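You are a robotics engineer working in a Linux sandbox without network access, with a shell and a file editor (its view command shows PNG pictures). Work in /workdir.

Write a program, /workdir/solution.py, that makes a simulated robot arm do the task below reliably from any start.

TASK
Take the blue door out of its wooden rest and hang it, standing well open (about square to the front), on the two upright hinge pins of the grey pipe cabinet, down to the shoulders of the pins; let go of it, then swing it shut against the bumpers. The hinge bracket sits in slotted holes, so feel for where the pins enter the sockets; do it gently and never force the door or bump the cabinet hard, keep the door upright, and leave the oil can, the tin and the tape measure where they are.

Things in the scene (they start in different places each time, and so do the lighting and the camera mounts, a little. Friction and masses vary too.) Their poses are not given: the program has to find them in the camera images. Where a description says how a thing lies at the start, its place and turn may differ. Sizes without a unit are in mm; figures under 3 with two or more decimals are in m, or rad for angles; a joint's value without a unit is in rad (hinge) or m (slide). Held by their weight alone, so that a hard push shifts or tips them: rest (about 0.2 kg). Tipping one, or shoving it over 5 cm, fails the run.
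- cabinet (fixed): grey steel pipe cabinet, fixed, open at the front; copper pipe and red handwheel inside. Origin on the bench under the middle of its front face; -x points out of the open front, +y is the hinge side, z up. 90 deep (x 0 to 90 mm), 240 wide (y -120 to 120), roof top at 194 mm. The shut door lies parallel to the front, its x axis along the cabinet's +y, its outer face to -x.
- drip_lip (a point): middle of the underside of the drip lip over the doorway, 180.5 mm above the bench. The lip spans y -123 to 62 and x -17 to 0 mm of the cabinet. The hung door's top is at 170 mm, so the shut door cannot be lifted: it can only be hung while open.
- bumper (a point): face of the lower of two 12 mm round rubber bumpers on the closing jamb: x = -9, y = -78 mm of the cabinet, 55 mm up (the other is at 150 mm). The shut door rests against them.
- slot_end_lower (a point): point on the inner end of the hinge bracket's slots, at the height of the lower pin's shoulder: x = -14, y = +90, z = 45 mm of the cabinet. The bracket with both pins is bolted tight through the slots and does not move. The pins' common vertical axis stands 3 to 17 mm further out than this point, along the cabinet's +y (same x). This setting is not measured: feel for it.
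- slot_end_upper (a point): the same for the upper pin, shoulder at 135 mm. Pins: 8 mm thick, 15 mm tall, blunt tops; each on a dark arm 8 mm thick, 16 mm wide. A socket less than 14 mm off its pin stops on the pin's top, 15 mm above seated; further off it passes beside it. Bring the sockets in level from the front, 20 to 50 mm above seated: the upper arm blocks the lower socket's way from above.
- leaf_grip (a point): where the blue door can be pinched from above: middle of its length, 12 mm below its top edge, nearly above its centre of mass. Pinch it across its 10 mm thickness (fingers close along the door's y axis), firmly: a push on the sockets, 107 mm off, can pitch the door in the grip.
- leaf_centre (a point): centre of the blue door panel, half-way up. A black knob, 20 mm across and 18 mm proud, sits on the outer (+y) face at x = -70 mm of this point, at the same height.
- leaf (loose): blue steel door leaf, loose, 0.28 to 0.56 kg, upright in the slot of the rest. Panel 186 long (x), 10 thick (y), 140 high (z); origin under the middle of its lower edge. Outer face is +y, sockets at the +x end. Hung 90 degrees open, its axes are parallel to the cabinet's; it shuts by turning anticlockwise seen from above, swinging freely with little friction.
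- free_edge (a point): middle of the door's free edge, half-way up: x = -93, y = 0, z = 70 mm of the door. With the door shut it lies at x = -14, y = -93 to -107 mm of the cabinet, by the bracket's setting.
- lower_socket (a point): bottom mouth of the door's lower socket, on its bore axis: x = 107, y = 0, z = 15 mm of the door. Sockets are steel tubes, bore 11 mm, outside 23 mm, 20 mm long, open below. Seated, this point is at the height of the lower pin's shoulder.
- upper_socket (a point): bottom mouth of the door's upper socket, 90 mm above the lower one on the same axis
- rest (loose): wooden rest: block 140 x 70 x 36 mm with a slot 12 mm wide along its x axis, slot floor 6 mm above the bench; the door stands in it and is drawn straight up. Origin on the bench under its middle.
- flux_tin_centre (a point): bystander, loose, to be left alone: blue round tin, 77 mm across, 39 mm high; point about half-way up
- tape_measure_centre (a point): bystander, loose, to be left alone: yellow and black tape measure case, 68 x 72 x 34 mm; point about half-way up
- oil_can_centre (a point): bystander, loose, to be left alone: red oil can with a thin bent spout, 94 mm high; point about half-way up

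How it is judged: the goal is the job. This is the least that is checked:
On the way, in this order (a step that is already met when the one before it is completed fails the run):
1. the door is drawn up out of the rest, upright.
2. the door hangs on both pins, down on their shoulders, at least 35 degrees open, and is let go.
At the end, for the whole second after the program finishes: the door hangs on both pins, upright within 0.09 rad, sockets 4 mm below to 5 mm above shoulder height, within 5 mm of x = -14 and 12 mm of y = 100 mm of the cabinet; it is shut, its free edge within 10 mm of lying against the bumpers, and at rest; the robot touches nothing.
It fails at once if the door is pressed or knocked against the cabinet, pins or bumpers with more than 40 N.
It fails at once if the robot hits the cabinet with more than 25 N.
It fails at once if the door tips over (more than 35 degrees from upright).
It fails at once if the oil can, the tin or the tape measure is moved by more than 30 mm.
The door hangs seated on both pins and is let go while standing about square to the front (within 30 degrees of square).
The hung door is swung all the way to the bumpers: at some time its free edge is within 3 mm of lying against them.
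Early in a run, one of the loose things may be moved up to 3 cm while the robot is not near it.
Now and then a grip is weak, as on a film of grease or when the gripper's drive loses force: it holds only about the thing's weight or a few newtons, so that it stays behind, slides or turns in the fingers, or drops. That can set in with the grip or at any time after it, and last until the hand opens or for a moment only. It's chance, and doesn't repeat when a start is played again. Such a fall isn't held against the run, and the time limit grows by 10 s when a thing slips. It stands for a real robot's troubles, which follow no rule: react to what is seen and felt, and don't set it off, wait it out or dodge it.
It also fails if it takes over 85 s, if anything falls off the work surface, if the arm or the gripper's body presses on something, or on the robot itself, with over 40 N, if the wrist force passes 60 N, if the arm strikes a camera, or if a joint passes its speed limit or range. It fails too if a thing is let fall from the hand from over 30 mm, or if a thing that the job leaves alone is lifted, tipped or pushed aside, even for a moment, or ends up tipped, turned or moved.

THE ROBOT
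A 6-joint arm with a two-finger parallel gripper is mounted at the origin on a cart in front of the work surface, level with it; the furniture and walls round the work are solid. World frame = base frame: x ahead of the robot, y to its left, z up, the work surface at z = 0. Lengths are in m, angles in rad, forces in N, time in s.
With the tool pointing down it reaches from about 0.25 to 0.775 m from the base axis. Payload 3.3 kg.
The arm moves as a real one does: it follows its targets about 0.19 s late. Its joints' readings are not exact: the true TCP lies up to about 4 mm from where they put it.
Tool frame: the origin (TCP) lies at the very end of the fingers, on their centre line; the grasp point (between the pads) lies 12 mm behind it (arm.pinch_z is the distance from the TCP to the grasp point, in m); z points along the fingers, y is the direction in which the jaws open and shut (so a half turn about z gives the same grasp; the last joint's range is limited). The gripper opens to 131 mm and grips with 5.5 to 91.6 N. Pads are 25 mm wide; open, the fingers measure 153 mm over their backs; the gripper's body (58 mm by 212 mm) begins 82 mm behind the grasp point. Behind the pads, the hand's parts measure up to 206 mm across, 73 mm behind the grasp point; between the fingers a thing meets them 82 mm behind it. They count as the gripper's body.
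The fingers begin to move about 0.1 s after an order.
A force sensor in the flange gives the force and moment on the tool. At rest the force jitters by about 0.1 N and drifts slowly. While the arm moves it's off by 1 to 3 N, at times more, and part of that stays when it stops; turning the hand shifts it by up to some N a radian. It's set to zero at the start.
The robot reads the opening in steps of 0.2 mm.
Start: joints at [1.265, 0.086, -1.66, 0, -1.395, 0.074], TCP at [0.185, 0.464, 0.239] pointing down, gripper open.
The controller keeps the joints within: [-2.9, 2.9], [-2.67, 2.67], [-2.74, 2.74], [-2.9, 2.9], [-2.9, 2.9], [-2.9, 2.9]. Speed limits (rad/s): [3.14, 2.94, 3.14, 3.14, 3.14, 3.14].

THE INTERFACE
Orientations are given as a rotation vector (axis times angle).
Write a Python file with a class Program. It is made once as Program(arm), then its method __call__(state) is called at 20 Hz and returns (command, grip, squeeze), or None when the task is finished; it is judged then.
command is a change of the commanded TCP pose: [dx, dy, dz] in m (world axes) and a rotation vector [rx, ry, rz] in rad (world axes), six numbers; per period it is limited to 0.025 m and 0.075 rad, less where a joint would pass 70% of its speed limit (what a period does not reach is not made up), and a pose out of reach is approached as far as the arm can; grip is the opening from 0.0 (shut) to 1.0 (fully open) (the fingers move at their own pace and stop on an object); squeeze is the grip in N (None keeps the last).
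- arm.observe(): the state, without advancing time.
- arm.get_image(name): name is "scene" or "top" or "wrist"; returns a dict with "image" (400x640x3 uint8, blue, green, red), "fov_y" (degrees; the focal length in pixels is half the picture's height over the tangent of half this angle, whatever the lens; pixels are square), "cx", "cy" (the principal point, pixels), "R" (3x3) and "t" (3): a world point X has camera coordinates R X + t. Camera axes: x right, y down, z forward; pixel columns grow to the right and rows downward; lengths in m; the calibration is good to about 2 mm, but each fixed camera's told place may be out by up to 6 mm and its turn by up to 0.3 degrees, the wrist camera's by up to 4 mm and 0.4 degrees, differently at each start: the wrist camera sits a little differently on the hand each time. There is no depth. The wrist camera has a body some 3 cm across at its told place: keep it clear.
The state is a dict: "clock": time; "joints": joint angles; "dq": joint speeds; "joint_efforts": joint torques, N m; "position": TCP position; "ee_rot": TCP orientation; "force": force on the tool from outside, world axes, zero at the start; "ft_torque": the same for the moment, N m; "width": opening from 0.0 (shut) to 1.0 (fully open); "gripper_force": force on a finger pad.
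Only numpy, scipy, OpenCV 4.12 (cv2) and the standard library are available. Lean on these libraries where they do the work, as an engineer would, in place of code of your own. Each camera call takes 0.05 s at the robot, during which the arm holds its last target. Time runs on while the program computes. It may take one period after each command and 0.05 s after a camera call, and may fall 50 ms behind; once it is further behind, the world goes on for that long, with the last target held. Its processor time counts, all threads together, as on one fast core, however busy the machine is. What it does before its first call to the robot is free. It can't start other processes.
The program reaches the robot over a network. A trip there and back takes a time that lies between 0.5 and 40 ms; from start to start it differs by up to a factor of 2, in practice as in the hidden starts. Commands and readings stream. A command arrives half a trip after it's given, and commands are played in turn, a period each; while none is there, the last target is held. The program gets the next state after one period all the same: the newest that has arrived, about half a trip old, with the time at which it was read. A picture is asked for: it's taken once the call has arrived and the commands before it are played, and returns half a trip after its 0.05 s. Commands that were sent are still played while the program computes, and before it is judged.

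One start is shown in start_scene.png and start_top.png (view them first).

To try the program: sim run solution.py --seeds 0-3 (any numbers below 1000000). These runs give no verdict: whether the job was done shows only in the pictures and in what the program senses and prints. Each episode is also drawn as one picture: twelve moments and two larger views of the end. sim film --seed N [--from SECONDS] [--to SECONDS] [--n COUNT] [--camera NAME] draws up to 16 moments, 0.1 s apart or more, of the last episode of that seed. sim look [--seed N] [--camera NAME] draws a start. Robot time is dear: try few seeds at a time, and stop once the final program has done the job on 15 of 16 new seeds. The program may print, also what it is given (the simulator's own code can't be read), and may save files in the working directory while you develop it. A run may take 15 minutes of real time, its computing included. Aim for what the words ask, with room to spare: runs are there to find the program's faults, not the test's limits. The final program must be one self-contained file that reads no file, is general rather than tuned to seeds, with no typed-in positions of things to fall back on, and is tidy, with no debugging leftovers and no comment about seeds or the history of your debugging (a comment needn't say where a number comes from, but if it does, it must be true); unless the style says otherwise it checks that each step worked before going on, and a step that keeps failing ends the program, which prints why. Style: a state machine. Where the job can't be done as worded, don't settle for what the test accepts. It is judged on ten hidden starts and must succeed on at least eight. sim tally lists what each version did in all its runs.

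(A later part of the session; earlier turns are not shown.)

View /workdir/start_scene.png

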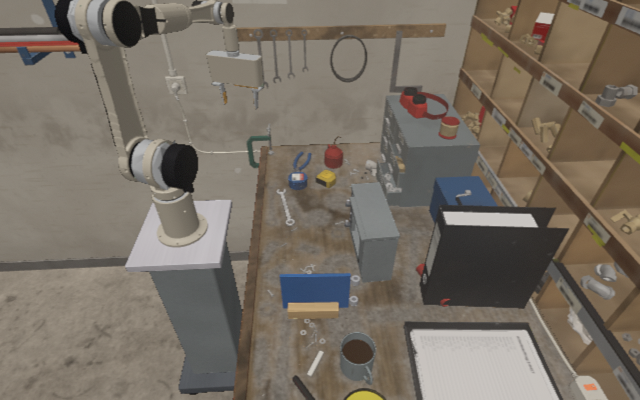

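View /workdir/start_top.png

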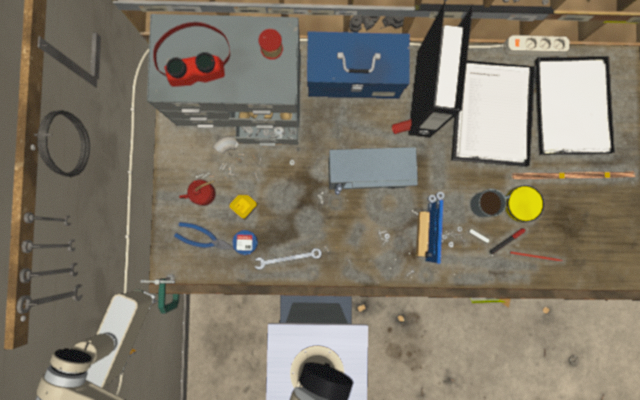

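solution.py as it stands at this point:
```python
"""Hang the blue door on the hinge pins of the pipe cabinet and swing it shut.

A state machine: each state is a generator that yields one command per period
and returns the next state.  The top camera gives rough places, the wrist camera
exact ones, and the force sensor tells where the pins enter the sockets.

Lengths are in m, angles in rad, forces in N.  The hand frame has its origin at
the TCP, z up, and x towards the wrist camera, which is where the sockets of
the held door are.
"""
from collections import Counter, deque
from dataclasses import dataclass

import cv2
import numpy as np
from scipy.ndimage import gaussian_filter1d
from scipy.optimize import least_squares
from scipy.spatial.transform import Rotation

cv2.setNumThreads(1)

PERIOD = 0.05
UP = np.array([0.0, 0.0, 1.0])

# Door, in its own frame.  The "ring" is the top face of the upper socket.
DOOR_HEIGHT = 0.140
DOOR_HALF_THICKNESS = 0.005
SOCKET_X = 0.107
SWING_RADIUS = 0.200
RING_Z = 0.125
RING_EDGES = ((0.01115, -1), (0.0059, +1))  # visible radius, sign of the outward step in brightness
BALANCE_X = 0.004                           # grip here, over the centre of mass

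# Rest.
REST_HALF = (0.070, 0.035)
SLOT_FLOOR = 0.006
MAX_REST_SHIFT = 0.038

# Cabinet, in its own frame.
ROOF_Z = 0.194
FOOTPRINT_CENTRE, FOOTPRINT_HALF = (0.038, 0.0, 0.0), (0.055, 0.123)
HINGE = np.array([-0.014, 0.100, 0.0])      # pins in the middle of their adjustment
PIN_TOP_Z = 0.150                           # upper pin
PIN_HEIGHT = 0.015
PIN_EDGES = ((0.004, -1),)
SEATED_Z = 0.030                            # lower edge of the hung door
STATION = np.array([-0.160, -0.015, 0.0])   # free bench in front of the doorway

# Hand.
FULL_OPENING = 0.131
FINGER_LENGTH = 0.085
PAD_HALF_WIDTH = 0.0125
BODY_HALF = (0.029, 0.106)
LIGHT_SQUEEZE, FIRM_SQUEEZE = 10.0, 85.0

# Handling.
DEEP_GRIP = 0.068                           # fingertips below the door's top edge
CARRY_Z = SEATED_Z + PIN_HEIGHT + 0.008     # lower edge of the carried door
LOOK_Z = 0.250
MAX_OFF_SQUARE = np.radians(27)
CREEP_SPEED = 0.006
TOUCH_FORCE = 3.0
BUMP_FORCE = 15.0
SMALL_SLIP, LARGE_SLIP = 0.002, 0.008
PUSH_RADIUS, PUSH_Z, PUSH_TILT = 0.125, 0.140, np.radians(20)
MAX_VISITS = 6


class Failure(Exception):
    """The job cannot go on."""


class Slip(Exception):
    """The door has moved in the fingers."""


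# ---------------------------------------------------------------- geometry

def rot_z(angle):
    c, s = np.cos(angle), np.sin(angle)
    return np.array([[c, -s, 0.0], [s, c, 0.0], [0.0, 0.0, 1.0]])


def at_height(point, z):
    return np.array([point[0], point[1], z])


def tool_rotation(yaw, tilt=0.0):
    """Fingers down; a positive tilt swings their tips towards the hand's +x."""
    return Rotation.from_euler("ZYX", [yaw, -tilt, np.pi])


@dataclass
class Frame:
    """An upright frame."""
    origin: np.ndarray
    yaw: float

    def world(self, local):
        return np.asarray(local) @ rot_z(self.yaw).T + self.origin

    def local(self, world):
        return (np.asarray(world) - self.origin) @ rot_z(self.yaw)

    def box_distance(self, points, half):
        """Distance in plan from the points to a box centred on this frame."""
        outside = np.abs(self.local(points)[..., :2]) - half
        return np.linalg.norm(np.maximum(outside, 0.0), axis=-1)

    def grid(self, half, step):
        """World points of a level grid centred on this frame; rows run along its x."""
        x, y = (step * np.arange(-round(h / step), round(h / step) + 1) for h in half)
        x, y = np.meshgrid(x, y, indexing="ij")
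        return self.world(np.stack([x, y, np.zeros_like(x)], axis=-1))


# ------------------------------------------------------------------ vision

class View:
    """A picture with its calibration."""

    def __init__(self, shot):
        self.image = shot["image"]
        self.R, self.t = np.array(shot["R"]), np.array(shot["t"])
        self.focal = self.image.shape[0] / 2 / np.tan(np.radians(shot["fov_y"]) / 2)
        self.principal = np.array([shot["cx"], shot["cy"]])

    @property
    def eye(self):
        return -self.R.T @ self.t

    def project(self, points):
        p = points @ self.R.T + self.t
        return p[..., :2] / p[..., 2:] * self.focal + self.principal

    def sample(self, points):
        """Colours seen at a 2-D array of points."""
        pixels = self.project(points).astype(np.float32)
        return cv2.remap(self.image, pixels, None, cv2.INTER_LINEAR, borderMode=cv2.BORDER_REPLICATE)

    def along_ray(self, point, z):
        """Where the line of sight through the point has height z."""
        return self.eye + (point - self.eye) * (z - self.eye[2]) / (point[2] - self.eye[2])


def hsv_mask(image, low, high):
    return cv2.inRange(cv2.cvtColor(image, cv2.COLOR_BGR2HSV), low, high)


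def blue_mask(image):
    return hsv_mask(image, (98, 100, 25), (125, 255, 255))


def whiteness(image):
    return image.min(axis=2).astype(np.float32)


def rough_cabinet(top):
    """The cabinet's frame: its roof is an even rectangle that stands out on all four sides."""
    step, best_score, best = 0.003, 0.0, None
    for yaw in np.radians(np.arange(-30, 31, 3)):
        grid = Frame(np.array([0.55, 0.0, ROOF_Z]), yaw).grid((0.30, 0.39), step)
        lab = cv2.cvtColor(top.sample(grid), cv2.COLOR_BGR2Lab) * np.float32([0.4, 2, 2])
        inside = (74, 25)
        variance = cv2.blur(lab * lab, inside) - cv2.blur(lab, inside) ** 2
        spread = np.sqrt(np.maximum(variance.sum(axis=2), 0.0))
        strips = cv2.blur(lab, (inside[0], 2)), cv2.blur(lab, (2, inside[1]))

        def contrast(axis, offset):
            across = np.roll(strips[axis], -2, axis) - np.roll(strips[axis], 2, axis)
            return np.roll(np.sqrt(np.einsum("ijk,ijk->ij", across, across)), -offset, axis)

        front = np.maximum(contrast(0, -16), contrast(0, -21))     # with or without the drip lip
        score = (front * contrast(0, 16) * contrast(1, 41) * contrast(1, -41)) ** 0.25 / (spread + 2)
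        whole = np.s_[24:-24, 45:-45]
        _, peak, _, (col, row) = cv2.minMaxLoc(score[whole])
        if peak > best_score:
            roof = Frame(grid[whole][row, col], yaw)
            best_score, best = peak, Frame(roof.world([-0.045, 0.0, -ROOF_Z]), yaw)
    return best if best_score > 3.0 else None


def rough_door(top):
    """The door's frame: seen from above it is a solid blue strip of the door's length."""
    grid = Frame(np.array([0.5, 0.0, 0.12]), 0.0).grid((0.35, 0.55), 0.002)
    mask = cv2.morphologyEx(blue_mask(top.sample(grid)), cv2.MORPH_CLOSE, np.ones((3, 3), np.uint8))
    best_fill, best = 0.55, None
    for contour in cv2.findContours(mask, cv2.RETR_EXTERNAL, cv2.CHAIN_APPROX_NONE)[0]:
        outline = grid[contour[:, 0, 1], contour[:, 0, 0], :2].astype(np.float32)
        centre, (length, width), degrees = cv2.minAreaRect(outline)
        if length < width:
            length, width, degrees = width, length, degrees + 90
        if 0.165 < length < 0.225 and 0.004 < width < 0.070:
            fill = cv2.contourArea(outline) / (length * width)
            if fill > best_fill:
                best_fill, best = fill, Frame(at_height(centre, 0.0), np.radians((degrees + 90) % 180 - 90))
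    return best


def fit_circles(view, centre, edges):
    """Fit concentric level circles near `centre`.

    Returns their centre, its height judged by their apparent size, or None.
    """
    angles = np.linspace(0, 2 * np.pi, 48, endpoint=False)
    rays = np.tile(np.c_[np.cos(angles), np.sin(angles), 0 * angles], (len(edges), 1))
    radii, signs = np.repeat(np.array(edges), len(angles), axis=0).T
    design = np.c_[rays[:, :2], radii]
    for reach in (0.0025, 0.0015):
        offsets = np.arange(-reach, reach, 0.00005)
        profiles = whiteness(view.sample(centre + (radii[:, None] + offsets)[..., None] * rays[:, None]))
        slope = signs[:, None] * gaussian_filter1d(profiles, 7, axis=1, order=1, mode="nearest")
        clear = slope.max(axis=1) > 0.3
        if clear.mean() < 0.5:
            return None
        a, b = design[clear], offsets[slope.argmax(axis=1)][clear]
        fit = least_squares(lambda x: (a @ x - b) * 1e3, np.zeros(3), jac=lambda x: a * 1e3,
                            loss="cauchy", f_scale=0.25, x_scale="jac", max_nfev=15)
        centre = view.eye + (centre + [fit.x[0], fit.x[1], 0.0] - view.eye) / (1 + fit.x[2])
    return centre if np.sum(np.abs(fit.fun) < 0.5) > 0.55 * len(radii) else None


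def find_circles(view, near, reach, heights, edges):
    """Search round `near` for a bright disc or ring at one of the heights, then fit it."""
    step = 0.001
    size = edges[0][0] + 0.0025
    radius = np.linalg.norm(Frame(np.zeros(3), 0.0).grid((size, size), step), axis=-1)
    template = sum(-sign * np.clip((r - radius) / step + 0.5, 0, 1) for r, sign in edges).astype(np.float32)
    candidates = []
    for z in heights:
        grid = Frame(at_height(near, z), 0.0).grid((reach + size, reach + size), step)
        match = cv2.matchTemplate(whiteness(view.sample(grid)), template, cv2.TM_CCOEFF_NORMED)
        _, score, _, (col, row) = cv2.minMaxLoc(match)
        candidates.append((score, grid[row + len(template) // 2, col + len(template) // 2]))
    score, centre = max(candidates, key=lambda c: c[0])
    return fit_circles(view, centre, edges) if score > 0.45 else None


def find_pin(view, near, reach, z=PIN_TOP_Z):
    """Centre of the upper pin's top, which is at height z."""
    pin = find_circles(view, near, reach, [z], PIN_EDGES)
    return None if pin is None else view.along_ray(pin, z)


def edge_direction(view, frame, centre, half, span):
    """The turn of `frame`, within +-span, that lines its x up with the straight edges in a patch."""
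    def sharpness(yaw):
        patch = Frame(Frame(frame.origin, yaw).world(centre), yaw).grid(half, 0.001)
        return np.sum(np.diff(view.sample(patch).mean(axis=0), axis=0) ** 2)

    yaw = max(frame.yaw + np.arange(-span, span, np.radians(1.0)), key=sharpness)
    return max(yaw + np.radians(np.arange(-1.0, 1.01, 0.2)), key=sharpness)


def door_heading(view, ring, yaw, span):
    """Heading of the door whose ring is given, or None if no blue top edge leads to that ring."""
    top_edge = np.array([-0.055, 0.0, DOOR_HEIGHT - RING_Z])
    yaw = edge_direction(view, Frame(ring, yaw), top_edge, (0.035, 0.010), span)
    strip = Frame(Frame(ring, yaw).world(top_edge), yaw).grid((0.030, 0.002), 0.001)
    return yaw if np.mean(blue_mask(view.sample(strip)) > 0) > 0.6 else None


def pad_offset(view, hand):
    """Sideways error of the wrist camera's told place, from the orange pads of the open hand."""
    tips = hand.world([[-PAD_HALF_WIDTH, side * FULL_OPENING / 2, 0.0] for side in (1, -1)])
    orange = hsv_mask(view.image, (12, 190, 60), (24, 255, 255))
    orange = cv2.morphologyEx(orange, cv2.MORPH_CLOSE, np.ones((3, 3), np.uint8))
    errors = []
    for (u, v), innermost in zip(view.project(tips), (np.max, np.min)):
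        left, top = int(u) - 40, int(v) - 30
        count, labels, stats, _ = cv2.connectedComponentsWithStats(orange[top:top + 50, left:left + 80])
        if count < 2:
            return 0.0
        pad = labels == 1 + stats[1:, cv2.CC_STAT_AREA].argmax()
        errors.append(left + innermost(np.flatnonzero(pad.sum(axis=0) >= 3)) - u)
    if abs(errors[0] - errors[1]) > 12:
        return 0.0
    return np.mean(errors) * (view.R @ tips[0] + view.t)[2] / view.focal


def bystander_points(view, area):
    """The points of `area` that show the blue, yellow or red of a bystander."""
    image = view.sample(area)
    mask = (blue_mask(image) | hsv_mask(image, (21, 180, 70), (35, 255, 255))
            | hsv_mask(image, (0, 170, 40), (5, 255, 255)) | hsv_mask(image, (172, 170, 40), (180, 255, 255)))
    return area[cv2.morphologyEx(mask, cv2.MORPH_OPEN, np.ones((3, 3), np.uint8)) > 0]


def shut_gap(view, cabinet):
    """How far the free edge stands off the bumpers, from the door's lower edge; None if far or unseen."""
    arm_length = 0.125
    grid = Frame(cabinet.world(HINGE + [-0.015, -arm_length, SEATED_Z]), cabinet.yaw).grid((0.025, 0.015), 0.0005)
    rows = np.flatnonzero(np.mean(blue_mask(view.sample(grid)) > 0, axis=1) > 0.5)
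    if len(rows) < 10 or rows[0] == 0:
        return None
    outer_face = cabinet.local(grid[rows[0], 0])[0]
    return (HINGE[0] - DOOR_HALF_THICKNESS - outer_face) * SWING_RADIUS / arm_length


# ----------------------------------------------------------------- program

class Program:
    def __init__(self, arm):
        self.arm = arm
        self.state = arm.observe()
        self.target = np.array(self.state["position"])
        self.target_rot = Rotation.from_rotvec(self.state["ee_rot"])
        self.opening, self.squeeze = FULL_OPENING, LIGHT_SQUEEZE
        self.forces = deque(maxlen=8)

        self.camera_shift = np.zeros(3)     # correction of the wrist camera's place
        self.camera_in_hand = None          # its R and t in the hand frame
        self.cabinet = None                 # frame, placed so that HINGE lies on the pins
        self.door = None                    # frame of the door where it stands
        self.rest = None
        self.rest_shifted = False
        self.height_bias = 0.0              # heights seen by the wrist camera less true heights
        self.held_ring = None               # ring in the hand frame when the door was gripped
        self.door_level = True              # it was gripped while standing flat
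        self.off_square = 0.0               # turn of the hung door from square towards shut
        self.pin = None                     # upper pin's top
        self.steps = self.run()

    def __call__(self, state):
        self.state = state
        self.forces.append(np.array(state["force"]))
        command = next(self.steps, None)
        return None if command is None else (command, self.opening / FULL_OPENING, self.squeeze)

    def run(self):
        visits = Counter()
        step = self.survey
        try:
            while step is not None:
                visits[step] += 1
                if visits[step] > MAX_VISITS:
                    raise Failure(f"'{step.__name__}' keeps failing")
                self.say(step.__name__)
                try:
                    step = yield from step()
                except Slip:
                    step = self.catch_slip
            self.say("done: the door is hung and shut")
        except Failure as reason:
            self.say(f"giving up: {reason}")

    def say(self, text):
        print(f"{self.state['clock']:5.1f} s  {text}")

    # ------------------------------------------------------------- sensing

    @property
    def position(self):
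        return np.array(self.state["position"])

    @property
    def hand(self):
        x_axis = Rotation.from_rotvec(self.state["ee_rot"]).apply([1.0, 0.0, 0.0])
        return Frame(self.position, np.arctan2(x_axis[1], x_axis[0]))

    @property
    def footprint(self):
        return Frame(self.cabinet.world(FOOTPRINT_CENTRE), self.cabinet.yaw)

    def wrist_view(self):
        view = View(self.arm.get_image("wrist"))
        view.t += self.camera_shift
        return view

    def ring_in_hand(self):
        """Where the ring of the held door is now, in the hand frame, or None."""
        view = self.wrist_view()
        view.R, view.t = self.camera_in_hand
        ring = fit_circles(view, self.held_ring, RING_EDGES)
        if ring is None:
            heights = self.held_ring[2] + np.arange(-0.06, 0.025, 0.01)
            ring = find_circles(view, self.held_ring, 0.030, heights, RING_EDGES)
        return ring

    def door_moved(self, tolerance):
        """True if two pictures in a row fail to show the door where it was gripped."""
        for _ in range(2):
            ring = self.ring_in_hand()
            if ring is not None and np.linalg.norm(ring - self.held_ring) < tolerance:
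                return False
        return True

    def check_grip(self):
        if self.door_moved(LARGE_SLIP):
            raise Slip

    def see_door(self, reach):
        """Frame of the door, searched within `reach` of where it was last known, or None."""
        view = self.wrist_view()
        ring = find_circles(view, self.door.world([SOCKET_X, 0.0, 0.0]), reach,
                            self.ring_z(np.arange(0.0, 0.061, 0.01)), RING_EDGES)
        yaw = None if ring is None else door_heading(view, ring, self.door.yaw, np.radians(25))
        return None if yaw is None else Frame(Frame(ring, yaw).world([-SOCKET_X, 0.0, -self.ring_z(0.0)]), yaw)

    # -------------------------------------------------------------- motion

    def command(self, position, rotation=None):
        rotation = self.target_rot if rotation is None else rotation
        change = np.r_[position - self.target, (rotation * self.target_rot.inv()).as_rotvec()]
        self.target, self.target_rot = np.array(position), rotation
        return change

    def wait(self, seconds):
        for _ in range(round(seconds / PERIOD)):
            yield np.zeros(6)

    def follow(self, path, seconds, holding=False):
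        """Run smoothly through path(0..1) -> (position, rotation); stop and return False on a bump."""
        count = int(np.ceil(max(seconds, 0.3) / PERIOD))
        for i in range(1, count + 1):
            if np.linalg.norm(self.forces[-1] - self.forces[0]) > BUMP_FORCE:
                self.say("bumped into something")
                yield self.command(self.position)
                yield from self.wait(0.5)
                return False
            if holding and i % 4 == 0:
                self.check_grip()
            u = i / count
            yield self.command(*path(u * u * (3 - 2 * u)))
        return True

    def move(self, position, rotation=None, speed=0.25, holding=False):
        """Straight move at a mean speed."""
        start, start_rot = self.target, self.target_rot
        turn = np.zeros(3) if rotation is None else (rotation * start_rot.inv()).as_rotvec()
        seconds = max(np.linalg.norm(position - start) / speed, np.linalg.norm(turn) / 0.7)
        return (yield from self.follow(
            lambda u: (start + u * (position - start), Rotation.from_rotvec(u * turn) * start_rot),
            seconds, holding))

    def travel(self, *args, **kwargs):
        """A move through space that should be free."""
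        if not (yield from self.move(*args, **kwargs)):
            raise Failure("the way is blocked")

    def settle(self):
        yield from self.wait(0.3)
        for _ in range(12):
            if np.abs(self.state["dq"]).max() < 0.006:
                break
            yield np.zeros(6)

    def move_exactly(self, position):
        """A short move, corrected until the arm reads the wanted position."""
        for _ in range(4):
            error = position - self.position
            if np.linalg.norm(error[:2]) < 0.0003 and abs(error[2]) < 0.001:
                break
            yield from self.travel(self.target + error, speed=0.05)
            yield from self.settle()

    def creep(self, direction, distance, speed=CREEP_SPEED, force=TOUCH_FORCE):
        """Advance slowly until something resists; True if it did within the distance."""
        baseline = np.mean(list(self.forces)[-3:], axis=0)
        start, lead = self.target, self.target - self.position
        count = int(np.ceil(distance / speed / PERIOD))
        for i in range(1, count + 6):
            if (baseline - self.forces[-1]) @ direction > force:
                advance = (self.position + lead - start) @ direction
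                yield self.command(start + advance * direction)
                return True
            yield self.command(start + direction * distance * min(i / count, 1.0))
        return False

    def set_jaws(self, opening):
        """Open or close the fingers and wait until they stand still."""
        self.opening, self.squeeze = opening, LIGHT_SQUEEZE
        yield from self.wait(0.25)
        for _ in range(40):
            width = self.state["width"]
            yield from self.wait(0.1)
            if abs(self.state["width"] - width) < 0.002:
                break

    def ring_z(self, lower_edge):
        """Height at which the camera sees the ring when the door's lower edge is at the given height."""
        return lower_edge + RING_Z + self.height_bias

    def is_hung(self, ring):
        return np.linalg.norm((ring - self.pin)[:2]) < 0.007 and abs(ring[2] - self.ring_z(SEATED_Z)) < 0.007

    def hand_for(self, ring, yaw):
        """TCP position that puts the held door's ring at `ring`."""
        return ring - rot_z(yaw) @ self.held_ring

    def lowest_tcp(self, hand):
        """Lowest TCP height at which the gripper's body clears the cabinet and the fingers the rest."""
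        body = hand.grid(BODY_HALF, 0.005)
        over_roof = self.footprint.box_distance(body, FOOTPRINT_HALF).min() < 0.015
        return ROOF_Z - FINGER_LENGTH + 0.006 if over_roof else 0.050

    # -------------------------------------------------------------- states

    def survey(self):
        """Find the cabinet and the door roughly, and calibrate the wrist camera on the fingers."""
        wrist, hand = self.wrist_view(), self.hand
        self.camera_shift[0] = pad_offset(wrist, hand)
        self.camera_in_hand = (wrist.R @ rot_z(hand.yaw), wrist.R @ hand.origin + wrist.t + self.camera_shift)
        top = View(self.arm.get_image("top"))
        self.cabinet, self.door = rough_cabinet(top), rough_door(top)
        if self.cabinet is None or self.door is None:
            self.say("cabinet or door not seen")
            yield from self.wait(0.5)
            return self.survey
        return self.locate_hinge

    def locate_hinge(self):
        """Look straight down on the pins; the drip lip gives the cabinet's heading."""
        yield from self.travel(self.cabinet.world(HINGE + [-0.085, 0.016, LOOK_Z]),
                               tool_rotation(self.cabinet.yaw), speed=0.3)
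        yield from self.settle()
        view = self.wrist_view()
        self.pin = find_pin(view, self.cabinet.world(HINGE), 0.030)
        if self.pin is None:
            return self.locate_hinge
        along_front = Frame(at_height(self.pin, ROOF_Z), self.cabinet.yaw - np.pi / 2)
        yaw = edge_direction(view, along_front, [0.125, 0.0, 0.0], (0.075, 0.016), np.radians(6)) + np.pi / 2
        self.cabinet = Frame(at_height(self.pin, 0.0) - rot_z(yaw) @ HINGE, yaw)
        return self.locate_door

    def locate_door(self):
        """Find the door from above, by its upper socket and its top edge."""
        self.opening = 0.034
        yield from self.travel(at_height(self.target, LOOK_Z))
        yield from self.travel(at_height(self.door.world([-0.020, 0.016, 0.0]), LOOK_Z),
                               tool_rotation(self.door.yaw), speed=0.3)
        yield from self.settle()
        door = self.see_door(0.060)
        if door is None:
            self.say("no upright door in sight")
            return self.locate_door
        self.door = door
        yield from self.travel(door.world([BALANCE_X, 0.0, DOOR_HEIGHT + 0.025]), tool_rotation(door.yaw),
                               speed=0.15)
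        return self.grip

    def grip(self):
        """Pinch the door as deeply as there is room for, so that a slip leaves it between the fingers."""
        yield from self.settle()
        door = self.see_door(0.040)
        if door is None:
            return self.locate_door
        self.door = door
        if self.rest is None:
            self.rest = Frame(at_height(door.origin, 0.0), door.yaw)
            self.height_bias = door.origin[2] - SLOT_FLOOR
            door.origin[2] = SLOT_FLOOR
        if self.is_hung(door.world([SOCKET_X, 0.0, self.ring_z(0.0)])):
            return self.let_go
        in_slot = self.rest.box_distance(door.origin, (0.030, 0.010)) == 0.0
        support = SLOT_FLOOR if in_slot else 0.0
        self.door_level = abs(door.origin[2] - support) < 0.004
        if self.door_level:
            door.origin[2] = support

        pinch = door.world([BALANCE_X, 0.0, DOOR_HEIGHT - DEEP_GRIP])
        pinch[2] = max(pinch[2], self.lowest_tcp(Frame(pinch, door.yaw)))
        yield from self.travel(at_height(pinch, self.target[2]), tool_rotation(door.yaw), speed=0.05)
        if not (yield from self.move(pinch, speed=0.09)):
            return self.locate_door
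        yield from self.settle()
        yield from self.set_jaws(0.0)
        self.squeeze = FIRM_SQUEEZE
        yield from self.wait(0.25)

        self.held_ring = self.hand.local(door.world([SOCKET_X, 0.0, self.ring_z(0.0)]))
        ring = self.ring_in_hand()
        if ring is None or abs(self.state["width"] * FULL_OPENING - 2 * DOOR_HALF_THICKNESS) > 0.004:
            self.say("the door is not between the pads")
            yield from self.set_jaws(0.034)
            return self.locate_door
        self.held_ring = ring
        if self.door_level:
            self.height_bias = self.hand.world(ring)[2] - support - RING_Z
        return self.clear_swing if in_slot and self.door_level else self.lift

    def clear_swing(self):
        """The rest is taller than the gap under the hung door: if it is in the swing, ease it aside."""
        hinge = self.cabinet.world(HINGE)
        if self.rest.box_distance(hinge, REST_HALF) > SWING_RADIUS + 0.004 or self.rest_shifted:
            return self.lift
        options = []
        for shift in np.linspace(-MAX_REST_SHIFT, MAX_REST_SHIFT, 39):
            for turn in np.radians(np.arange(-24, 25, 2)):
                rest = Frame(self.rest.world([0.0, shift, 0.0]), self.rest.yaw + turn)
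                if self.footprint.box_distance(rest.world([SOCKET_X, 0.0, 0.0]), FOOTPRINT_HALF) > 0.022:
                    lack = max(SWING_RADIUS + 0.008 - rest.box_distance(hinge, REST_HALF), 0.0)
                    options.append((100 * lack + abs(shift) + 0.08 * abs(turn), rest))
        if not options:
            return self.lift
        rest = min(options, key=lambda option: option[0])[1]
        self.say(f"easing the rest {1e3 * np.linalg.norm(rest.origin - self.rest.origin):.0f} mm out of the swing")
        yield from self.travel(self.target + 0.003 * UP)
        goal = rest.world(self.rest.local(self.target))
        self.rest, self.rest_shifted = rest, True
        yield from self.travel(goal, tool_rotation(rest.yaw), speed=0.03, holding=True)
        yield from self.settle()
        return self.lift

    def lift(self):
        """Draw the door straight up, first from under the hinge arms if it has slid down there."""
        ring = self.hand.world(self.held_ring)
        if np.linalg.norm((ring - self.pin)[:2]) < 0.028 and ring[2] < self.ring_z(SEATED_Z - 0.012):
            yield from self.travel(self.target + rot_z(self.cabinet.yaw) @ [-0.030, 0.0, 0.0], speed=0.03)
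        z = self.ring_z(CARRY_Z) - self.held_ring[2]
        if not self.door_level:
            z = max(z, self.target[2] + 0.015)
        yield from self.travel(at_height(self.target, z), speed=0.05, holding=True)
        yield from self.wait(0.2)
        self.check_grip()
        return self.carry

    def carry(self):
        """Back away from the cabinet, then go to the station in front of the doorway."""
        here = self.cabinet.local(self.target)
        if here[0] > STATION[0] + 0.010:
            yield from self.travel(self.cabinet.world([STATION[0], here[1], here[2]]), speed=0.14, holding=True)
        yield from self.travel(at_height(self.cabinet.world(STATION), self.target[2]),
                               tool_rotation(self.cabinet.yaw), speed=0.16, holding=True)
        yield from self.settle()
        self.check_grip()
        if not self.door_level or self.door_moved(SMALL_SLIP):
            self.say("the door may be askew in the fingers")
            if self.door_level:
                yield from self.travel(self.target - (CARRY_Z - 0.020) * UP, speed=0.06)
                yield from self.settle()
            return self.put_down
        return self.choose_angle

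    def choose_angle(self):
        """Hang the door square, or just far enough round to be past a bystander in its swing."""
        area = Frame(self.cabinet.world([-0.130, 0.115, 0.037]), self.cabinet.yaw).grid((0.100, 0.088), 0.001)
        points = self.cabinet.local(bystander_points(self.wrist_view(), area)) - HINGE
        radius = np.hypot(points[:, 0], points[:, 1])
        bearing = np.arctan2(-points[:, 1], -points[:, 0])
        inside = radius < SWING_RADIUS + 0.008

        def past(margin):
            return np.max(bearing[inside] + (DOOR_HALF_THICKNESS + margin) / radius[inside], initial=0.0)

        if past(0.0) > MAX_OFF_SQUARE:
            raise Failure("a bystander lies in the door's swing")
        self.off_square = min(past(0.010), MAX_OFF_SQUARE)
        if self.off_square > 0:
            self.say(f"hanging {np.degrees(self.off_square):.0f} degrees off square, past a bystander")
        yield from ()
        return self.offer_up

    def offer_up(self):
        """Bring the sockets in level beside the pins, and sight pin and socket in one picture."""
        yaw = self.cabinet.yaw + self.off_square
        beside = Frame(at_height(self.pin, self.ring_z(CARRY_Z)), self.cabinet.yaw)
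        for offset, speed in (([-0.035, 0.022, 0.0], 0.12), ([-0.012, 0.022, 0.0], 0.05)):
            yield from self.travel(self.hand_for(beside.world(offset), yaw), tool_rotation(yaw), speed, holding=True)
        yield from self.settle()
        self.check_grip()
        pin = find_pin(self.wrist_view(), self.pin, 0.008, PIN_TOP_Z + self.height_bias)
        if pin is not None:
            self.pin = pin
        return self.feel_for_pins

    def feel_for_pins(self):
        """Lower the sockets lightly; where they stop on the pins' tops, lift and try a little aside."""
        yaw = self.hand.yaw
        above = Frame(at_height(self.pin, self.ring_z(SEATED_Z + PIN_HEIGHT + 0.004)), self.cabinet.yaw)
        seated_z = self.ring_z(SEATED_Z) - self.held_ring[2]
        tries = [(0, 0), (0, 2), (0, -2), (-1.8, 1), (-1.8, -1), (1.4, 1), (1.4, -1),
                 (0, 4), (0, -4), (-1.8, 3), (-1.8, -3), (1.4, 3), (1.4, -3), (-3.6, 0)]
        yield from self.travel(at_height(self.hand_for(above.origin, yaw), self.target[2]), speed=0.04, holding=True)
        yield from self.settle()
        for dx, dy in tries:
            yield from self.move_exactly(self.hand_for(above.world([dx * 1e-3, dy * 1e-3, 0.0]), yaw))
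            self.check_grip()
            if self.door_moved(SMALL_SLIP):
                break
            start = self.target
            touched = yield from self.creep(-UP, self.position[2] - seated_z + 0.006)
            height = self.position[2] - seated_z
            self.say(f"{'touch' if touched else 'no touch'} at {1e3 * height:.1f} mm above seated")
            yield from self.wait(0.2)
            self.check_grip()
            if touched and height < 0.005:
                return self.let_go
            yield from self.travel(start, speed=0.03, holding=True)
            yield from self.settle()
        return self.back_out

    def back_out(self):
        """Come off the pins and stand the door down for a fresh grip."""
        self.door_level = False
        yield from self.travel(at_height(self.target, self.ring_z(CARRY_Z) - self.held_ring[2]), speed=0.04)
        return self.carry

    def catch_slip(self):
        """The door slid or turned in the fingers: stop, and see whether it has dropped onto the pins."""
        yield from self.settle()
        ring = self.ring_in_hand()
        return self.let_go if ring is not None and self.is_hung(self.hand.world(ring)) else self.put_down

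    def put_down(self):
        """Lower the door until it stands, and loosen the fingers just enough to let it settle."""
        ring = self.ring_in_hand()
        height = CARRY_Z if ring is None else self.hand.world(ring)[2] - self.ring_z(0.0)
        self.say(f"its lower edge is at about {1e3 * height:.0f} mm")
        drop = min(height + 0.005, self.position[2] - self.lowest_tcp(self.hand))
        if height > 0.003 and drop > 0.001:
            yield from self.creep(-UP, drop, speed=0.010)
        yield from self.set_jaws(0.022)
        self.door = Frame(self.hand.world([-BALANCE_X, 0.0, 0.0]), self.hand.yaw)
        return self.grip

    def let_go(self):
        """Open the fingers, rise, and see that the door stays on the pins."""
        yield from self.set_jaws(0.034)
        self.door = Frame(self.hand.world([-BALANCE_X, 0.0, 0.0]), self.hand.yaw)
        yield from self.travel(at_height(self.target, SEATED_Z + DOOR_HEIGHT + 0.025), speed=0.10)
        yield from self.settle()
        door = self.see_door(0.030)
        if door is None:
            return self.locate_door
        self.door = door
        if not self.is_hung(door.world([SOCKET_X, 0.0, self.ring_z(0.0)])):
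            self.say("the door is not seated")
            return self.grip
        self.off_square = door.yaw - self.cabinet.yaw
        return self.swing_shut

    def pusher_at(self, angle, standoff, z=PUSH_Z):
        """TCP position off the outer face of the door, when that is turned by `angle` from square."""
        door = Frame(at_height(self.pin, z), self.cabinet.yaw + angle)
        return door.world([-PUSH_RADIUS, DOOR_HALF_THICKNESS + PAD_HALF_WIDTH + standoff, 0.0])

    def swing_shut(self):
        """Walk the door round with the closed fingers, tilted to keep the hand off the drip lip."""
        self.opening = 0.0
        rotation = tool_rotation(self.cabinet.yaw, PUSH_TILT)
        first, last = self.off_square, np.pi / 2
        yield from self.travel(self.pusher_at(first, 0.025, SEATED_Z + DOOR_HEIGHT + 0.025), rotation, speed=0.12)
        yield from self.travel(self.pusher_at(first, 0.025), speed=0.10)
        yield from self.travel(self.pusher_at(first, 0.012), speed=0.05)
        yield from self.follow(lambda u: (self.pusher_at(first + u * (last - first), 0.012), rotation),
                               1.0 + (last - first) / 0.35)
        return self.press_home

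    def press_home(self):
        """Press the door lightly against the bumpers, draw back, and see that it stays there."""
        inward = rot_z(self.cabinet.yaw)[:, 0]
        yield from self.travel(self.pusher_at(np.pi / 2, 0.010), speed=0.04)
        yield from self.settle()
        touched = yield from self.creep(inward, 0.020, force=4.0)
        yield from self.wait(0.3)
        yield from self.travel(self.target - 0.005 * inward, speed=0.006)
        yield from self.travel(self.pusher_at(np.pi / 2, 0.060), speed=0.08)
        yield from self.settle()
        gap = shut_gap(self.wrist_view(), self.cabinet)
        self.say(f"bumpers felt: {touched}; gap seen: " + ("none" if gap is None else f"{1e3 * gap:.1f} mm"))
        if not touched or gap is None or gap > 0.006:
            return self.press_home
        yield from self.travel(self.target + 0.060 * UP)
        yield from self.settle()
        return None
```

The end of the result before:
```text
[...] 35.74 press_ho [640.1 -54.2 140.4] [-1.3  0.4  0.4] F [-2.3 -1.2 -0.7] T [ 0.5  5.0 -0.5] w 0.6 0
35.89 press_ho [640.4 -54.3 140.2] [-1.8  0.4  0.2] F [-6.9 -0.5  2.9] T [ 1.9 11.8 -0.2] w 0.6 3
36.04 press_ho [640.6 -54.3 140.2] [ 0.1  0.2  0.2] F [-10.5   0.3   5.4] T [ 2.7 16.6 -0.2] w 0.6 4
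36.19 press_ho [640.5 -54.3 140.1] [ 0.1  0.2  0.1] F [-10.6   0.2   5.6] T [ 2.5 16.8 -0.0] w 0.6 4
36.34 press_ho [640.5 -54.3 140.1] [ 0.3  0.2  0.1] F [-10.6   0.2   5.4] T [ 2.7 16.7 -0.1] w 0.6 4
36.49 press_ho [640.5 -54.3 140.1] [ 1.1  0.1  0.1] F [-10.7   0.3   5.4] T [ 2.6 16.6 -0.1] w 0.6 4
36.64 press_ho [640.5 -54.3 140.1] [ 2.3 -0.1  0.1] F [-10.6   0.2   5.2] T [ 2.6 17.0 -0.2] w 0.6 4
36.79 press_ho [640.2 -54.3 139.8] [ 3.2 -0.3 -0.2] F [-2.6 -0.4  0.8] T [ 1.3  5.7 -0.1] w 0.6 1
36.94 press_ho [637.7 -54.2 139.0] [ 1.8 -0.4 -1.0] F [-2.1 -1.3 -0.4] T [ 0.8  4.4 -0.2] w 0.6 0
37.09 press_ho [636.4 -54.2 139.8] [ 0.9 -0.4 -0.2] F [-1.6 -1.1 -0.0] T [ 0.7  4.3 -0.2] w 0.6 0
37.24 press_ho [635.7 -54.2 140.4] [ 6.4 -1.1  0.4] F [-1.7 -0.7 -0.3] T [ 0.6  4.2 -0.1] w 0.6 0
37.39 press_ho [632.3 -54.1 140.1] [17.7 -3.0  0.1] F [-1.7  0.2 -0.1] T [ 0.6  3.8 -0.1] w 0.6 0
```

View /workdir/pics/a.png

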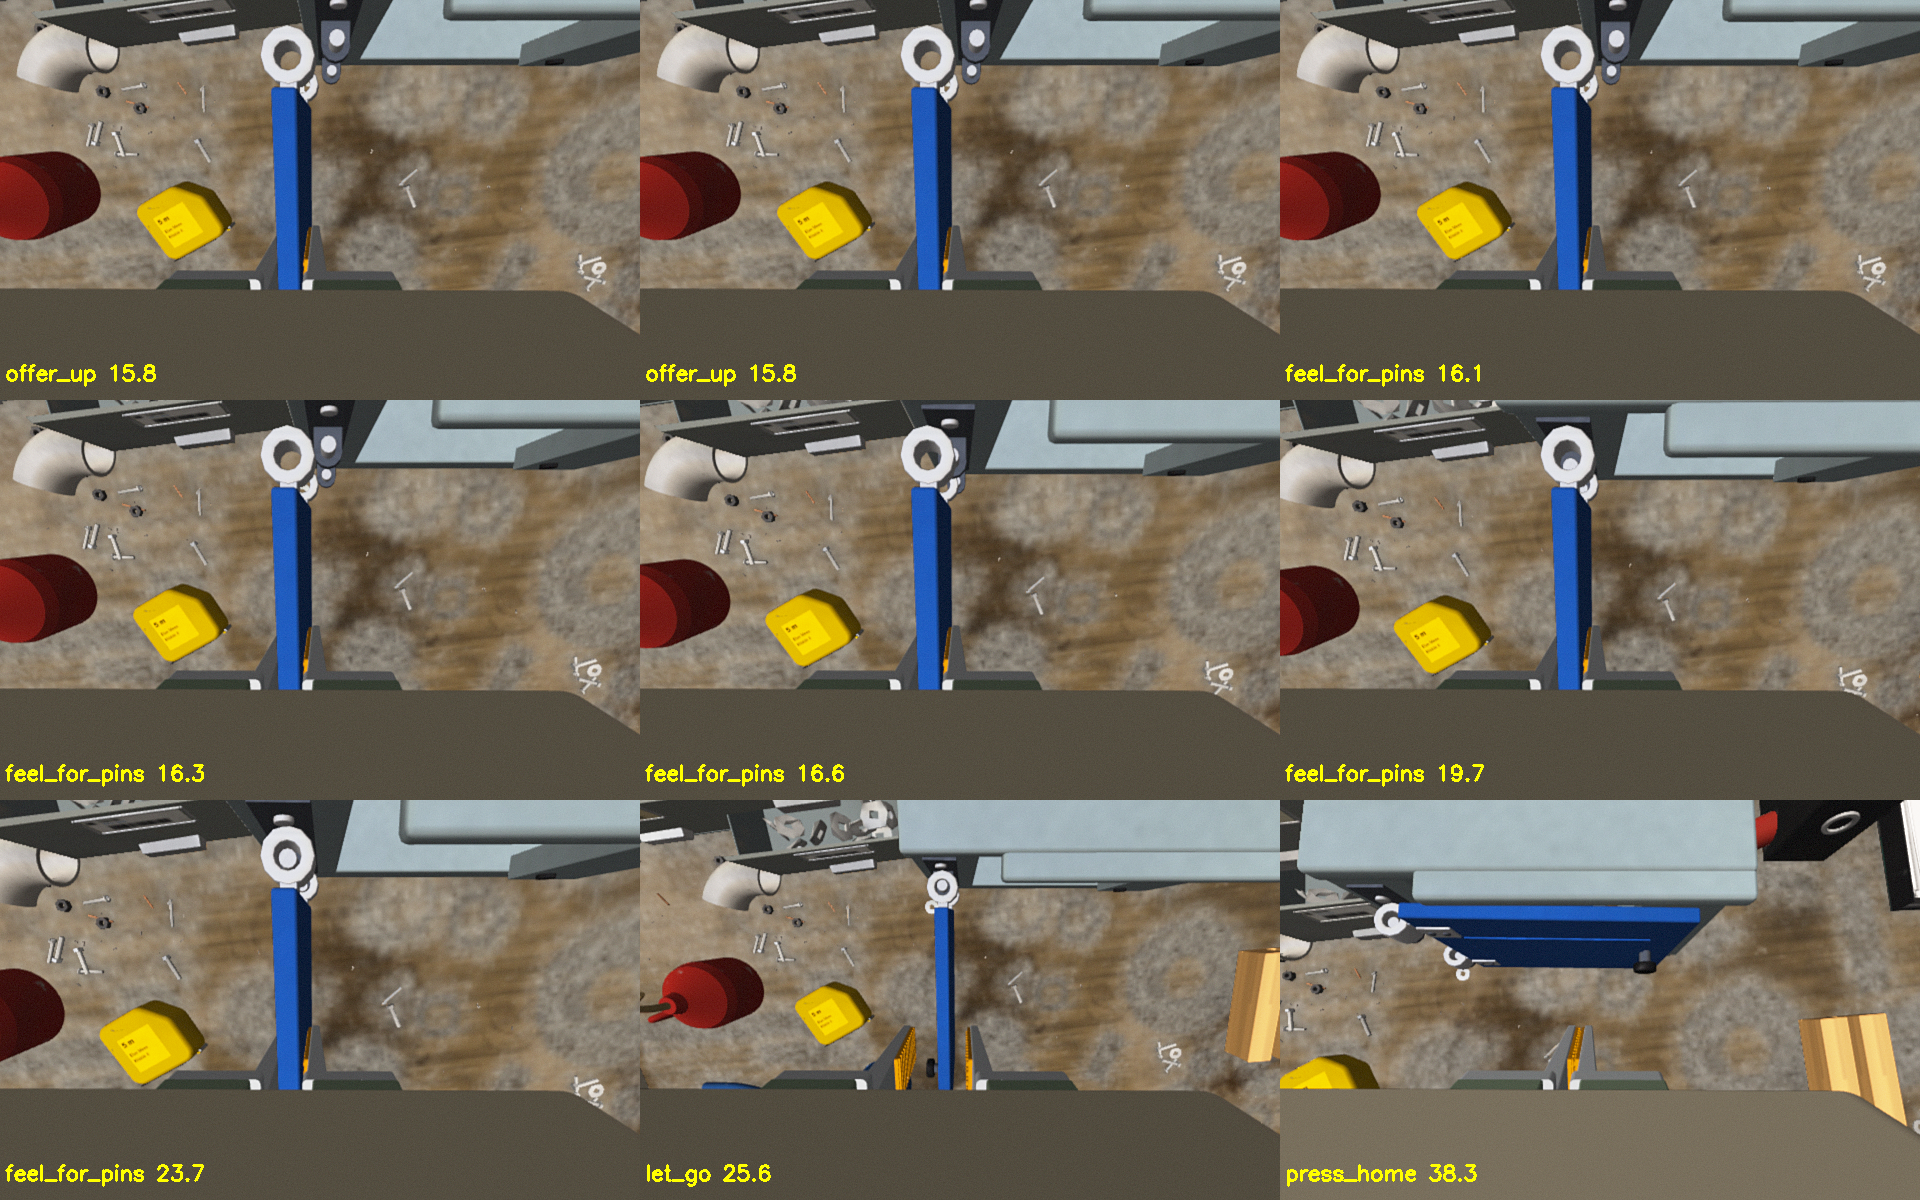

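```bash
cd /workdir; cat > ed.py <<'E'
s=open('/workdir/solution.py').read()
def R(a,b):
    global s
    assert s.count(a)==1,(s.count(a),a)
    s=s.replace(a,b)
def between(a,b,new):
    global s
    i=s.index(a);j=s.index(b,i); s=s[:i]+new+s[j:]
def save(): open('/workdir/solution.py','w').write(s)
E
python3 - <<'E'
from ed import *
between("    def move_exactly","    def creep","")
R("        step = self.survey\n","        step = self.calibrate\n")
R("        self.opening, self.squeeze = FULL_OPENING, LIGHT_SQUEEZE\n","        self.home = (self.target, self.target_rot)\n        self.opening, self.squeeze = FULL_OPENING, LIGHT_SQUEEZE\n")
between("    def survey(","    def locate_hinge",'''    def calibrate(self):
        """Correct the wrist camera's place by where it sees the open fingers."""
        wrist, hand = self.wrist_view(), self.hand
        self.camera_shift[0] = pad_offset(wrist, hand)
        self.camera_in_hand = (wrist.R @ rot_z(hand.yaw), wrist.R @ hand.origin + wrist.t + self.camera_shift)
        yield from self.wait(PERIOD)
        return self.survey

    def survey(self):
        """With the arm out of the way, find the cabinet and the door roughly in the top picture."""
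        if np.linalg.norm(self.target - self.home[0]) > 0.01:
            yield from self.travel(at_height(self.target, LOOK_Z))
            yield from self.travel(*self.home, speed=0.3)
        top = View(self.arm.get_image("top"))
        self.door = rough_door(top)
        if self.pin is None:
            self.cabinet = rough_cabinet(top)
        if self.cabinet is None or self.door is None:
            self.say("no cabinet in sight" if self.cabinet is None else "no upright door in sight")
            yield from self.wait(0.5)
            return self.survey
        return self.locate_hinge if self.pin is None else self.locate_door

''')
R("""        if self.pin is None:
            return self.locate_hinge
""","""        if self.pin is None:
            self.say("no hinge pin in sight")
            return self.survey
""")
R("""            self.say("no upright door in sight")
            return self.locate_door""","""            self.say("the door is not where it was")
            return self.survey""")
R("[-0.020, 0.016, 0.0]","[-0.005, 0.016, 0.0]")
R("and abs(ring[2] - self.ring_z(SEATED_Z)) < 0.007","and -0.008 < ring[2] - self.ring_z(SEATED_Z) < 0.004")
between("    def feel_for_pins","    def back_out",'''    def feel_for_pins(self):
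        """Lower the sockets lightly; where they stop on the pins' tops, lift and try a little aside."""
        yaw = self.hand.yaw
        above = Frame(at_height(self.pin, self.ring_z(CARRY_Z)), self.cabinet.yaw)
        for dx, dy in SEARCH_PATTERN:
            yield from self.travel(self.hand_for(above.world([dx, dy, 0.0]), yaw), speed=0.03, holding=True)
            yield from self.settle()
            self.check_grip()
            if self.door_moved(SMALL_SLIP):
                self.say("the door has shifted in the fingers")
                break
            start = self.target
            yield from self.travel(start - 0.003 * UP)
            if not (yield from self.creep(-UP, CARRY_Z - SEATED_Z - PIN_HEIGHT + 0.002)):
                return self.seat
            if self.height_above_seat() < PIN_HEIGHT - 0.004:
                return self.seat
            self.say(f"stopped on the pins' tops, {1e3 * self.height_above_seat():.1f} mm above seated")
            yield from self.travel(start, speed=0.02)
        return self.back_out

    def seat(self):
        """Slide down the pins to their shoulders, giving way sideways where the sockets bind."""
        free = np.mean(self.forces, axis=0)
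        for _ in range(4):
            touched = yield from self.creep(-UP, max(self.height_above_seat(), 0.0) + 0.004)
            height = self.height_above_seat()
            self.say(f"{'stopped' if touched else 'nothing felt'} {1e3 * height:.1f} mm above seated")
            yield from self.wait(0.2)
            ring = self.ring_in_hand()
            if height < 0.0025 and ring is not None and self.is_hung(self.hand.world(ring)):
                return self.let_go
            self.check_grip()
            if not touched:
                break
            sideways = at_height(self.forces[-1] - free, 0.0)
            yield from self.travel(self.target + 0.0005 * sideways / max(np.linalg.norm(sideways), 3.0))
        return self.back_out

''')
R("    def is_hung(",'''    def height_above_seat(self):
        """Of the held door, going by the arm's position."""
        return self.position[2] + self.held_ring[2] - self.ring_z(SEATED_Z)

    def is_hung(''')
R("MAX_VISITS = 6\n","""SEARCH_PATTERN = 1e-3 * np.array([          # socket offsets from the sighted pin, most along the slots
    (0, 0), (0, 2), (0, -2), (-1.8, 1), (-1.8, -1), (1.4, 1), (1.4, -1), (0, 4), (0, -4)])
MAX_VISITS = 6
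""")
R("PAD_HALF_WIDTH = 0.0125\n","PAD_HALF_WIDTH = 0.0125\nTIP_RADIUS = 0.009                          # of the closed fingers, as a pusher\n")
R("DOOR_HALF_THICKNESS + PAD_HALF_WIDTH + standoff","DOOR_HALF_THICKNESS + TIP_RADIUS + standoff")
R("self.pusher_at(first, 0.025, SEATED_Z","self.pusher_at(first, 0.030, SEATED_Z")
R("self.pusher_at(first, 0.025), speed=0.10","self.pusher_at(first, 0.030), speed=0.10")
R("        yield from self.travel(self.pusher_at(first, 0.012), speed=0.05)\n","        yield from self.travel(self.pusher_at(first, 0.010), speed=0.04)\n")
R("(last - first), 0.012)","(last - first), 0.010)")
R("self.creep(inward, 0.020, force=4.0)","self.creep(inward, 0.022)")
R("        yield from self.travel(self.pusher_at(np.pi / 2, 0.010), speed=0.04)\n","        yield from self.travel(self.pusher_at(np.pi / 2, 0.010), speed=0.03)\n")
save()
E
sim run dev.py --seeds 0-1 & sim run dev.py --seeds 4-5; wait
```

```text
seed 4: ran (54.24 s, 0.28 s of it while the program computed)
  peaks (forces smoothed over 0.04 s; joint_speed as a share of its limit): {'wrist_N': 1.44, 'joint_speed': 0.64}
  printed:
    /workdir/data/r_1799222951.21_1628.pkl
      0.0 s  calibrate
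      0.1 s  survey
      0.1 s  locate_hinge
      2.9 s  locate_door
          door None
      5.9 s  the door is not where it was
      5.9 s  survey
     10.2 s  locate_door
          door None
     15.2 s  the door is not where it was
     15.2 s  survey
     19.5 s  locate_door
          door None
     24.6 s  the door is not where it was
     24.6 s  survey
     28.9 s  locate_door
          door None
     34.0 s  the door is not where it was
     34.0 s  survey
     38.3 s  locate_door
          door None
     43.5 s  the door is not where it was
     43.5 s  survey
     47.8 s  locate_door
          door None
     52.9 s  the door is not where it was
     52.9 s  giving up: 'survey' keeps failing
seed 0: ran (37.74 s, 0.23 s of it while the program computed)
  peaks (forces smoothed over 0.04 s; joint_speed as a share of its limit): {'wrist_N': 10.74, 'joint_speed': 0.43}
  printed:
    /workdir/data/r_1799222950.64_1633.pkl
      0.0 s  calibrate
      0.1 s  survey
      0.1 s  locate_hinge
      3.0 s  locate_door
          door (array([ 534.6, -279.6,    3.9]), np.float64(-0.4))
      5.8 s  grip
          door (array([ 535.2, -283.8,    4.6]), np.float64(1.6))
      8.7 s  clear_swing
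      8.7 s  lift
     10.2 s  carry
     14.2 s  choose_angle
     14.2 s  hanging 27 degrees off square, past a bystander
     14.2 s  offer_up
          pin change [ 1.7 -1.9 -2.4] bias -2.4 held [103.9   0.   50. ] shift 0.0015
     16.3 s  feel_for_pins
     20.2 s  seat
     22.4 s  stopped -1.1 mm above seated
     22.6 s  let_go
          door (array([470.2,  32.4,  28.9]), np.float64(16.0))
     24.5 s  swing_shut
     30.7 s  press_home
     35.4 s  bumpers felt: True; gap seen: 0.8 mm
     36.4 s  done: the door is hung and shut
seed 1: ran (36.81 s, 0.3 s of it while the program computed)
  peaks (forces smoothed over 0.04 s; joint_speed as a share of its limit): {'wrist_N': 10.09, 'joint_speed': 0.38}
  printed:
    /workdir/data/r_1799222950.90_1638.pkl
      0.0 s  calibrate
      0.1 s  survey
      0.1 s  locate_hinge
      2.7 s  locate_door
          door (array([ 529.8, -236.8,   -0.2]), np.float64(4.1))
      5.3 s  grip
          door (array([ 530.4, -237.5,    1.5]), np.float64(4.7))
      7.8 s  clear_swing
      7.8 s  lift
      9.3 s  carry
     12.2 s  choose_angle
     12.2 s  offer_up
          pin change [ 1.7 -0.2 -5.2] bias -5.2 held [103.5   0.6  10. ] shift -0.0019
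     14.7 s  feel_for_pins
     18.6 s  seat
     20.8 s  stopped -1.2 mm above seated
     20.9 s  let_go
          door (array([398. ,  21.5,  29.9]), np.float64(11.2))
     22.6 s  swing_shut
     29.7 s  press_home
     34.5 s  bumpers felt: True; gap seen: -0.8 mm
     35.5 s  done: the door is hung and shut
seed 0 drawn, picture: /workdir/pics/film_35_0.png
seed 1 drawn, picture: /workdir/pics/film_35_1.png
2 run
seed 5: ran (45.21 s, 0.27 s of it while the program computed)
  peaks (forces smoothed over 0.04 s; joint_speed as a share of its limit): {'wrist_N': 10.37, 'joint_speed': 0.34}
  printed:
    /workdir/data/r_1799222950.80_1629.pkl
      0.0 s  calibrate
      0.1 s  survey
      0.1 s  locate_hinge
      3.3 s  locate_door
          door (array([ 474.2, -320.1,    0.1]), np.float64(0.6))
      5.6 s  grip
          door (array([ 474.7, -321.5,    1.1]), np.float64(1.4))
      8.4 s  clear_swing
      8.4 s  easing the rest 18 mm out of the swing
      9.8 s  lift
     11.2 s  carry
     13.0 s  the door may be askew in the fingers
     14.2 s  put_down
     14.2 s  its lower edge is at about 19 mm
     16.8 s  grip
          door (array([ 474.2, -213.9,   -0.1]), np.float64(-6.0))
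     18.7 s  lift
     20.4 s  carry
     21.1 s  choose_angle
     21.1 s  offer_up
          pin change [ 1.6 -0.9 -5.7] bias -5.7 held [103.1   0.   46.9] shift 0.0019
     23.6 s  feel_for_pins
     27.4 s  seat
     29.6 s  stopped -0.5 mm above seated
     29.8 s  let_go
          door (array([ 527.8, -104.8,   28.4]), np.float64(-5.8))
     31.7 s  swing_shut
     38.8 s  press_home
     42.9 s  bumpers felt: True; gap seen: -2.4 mm
     43.9 s  done: the door is hung and shut
seed 4 drawn, picture: /workdir/pics/film_33_4.png
seed 5 drawn, picture: /workdir/pics/film_33_5.png
2 run
```

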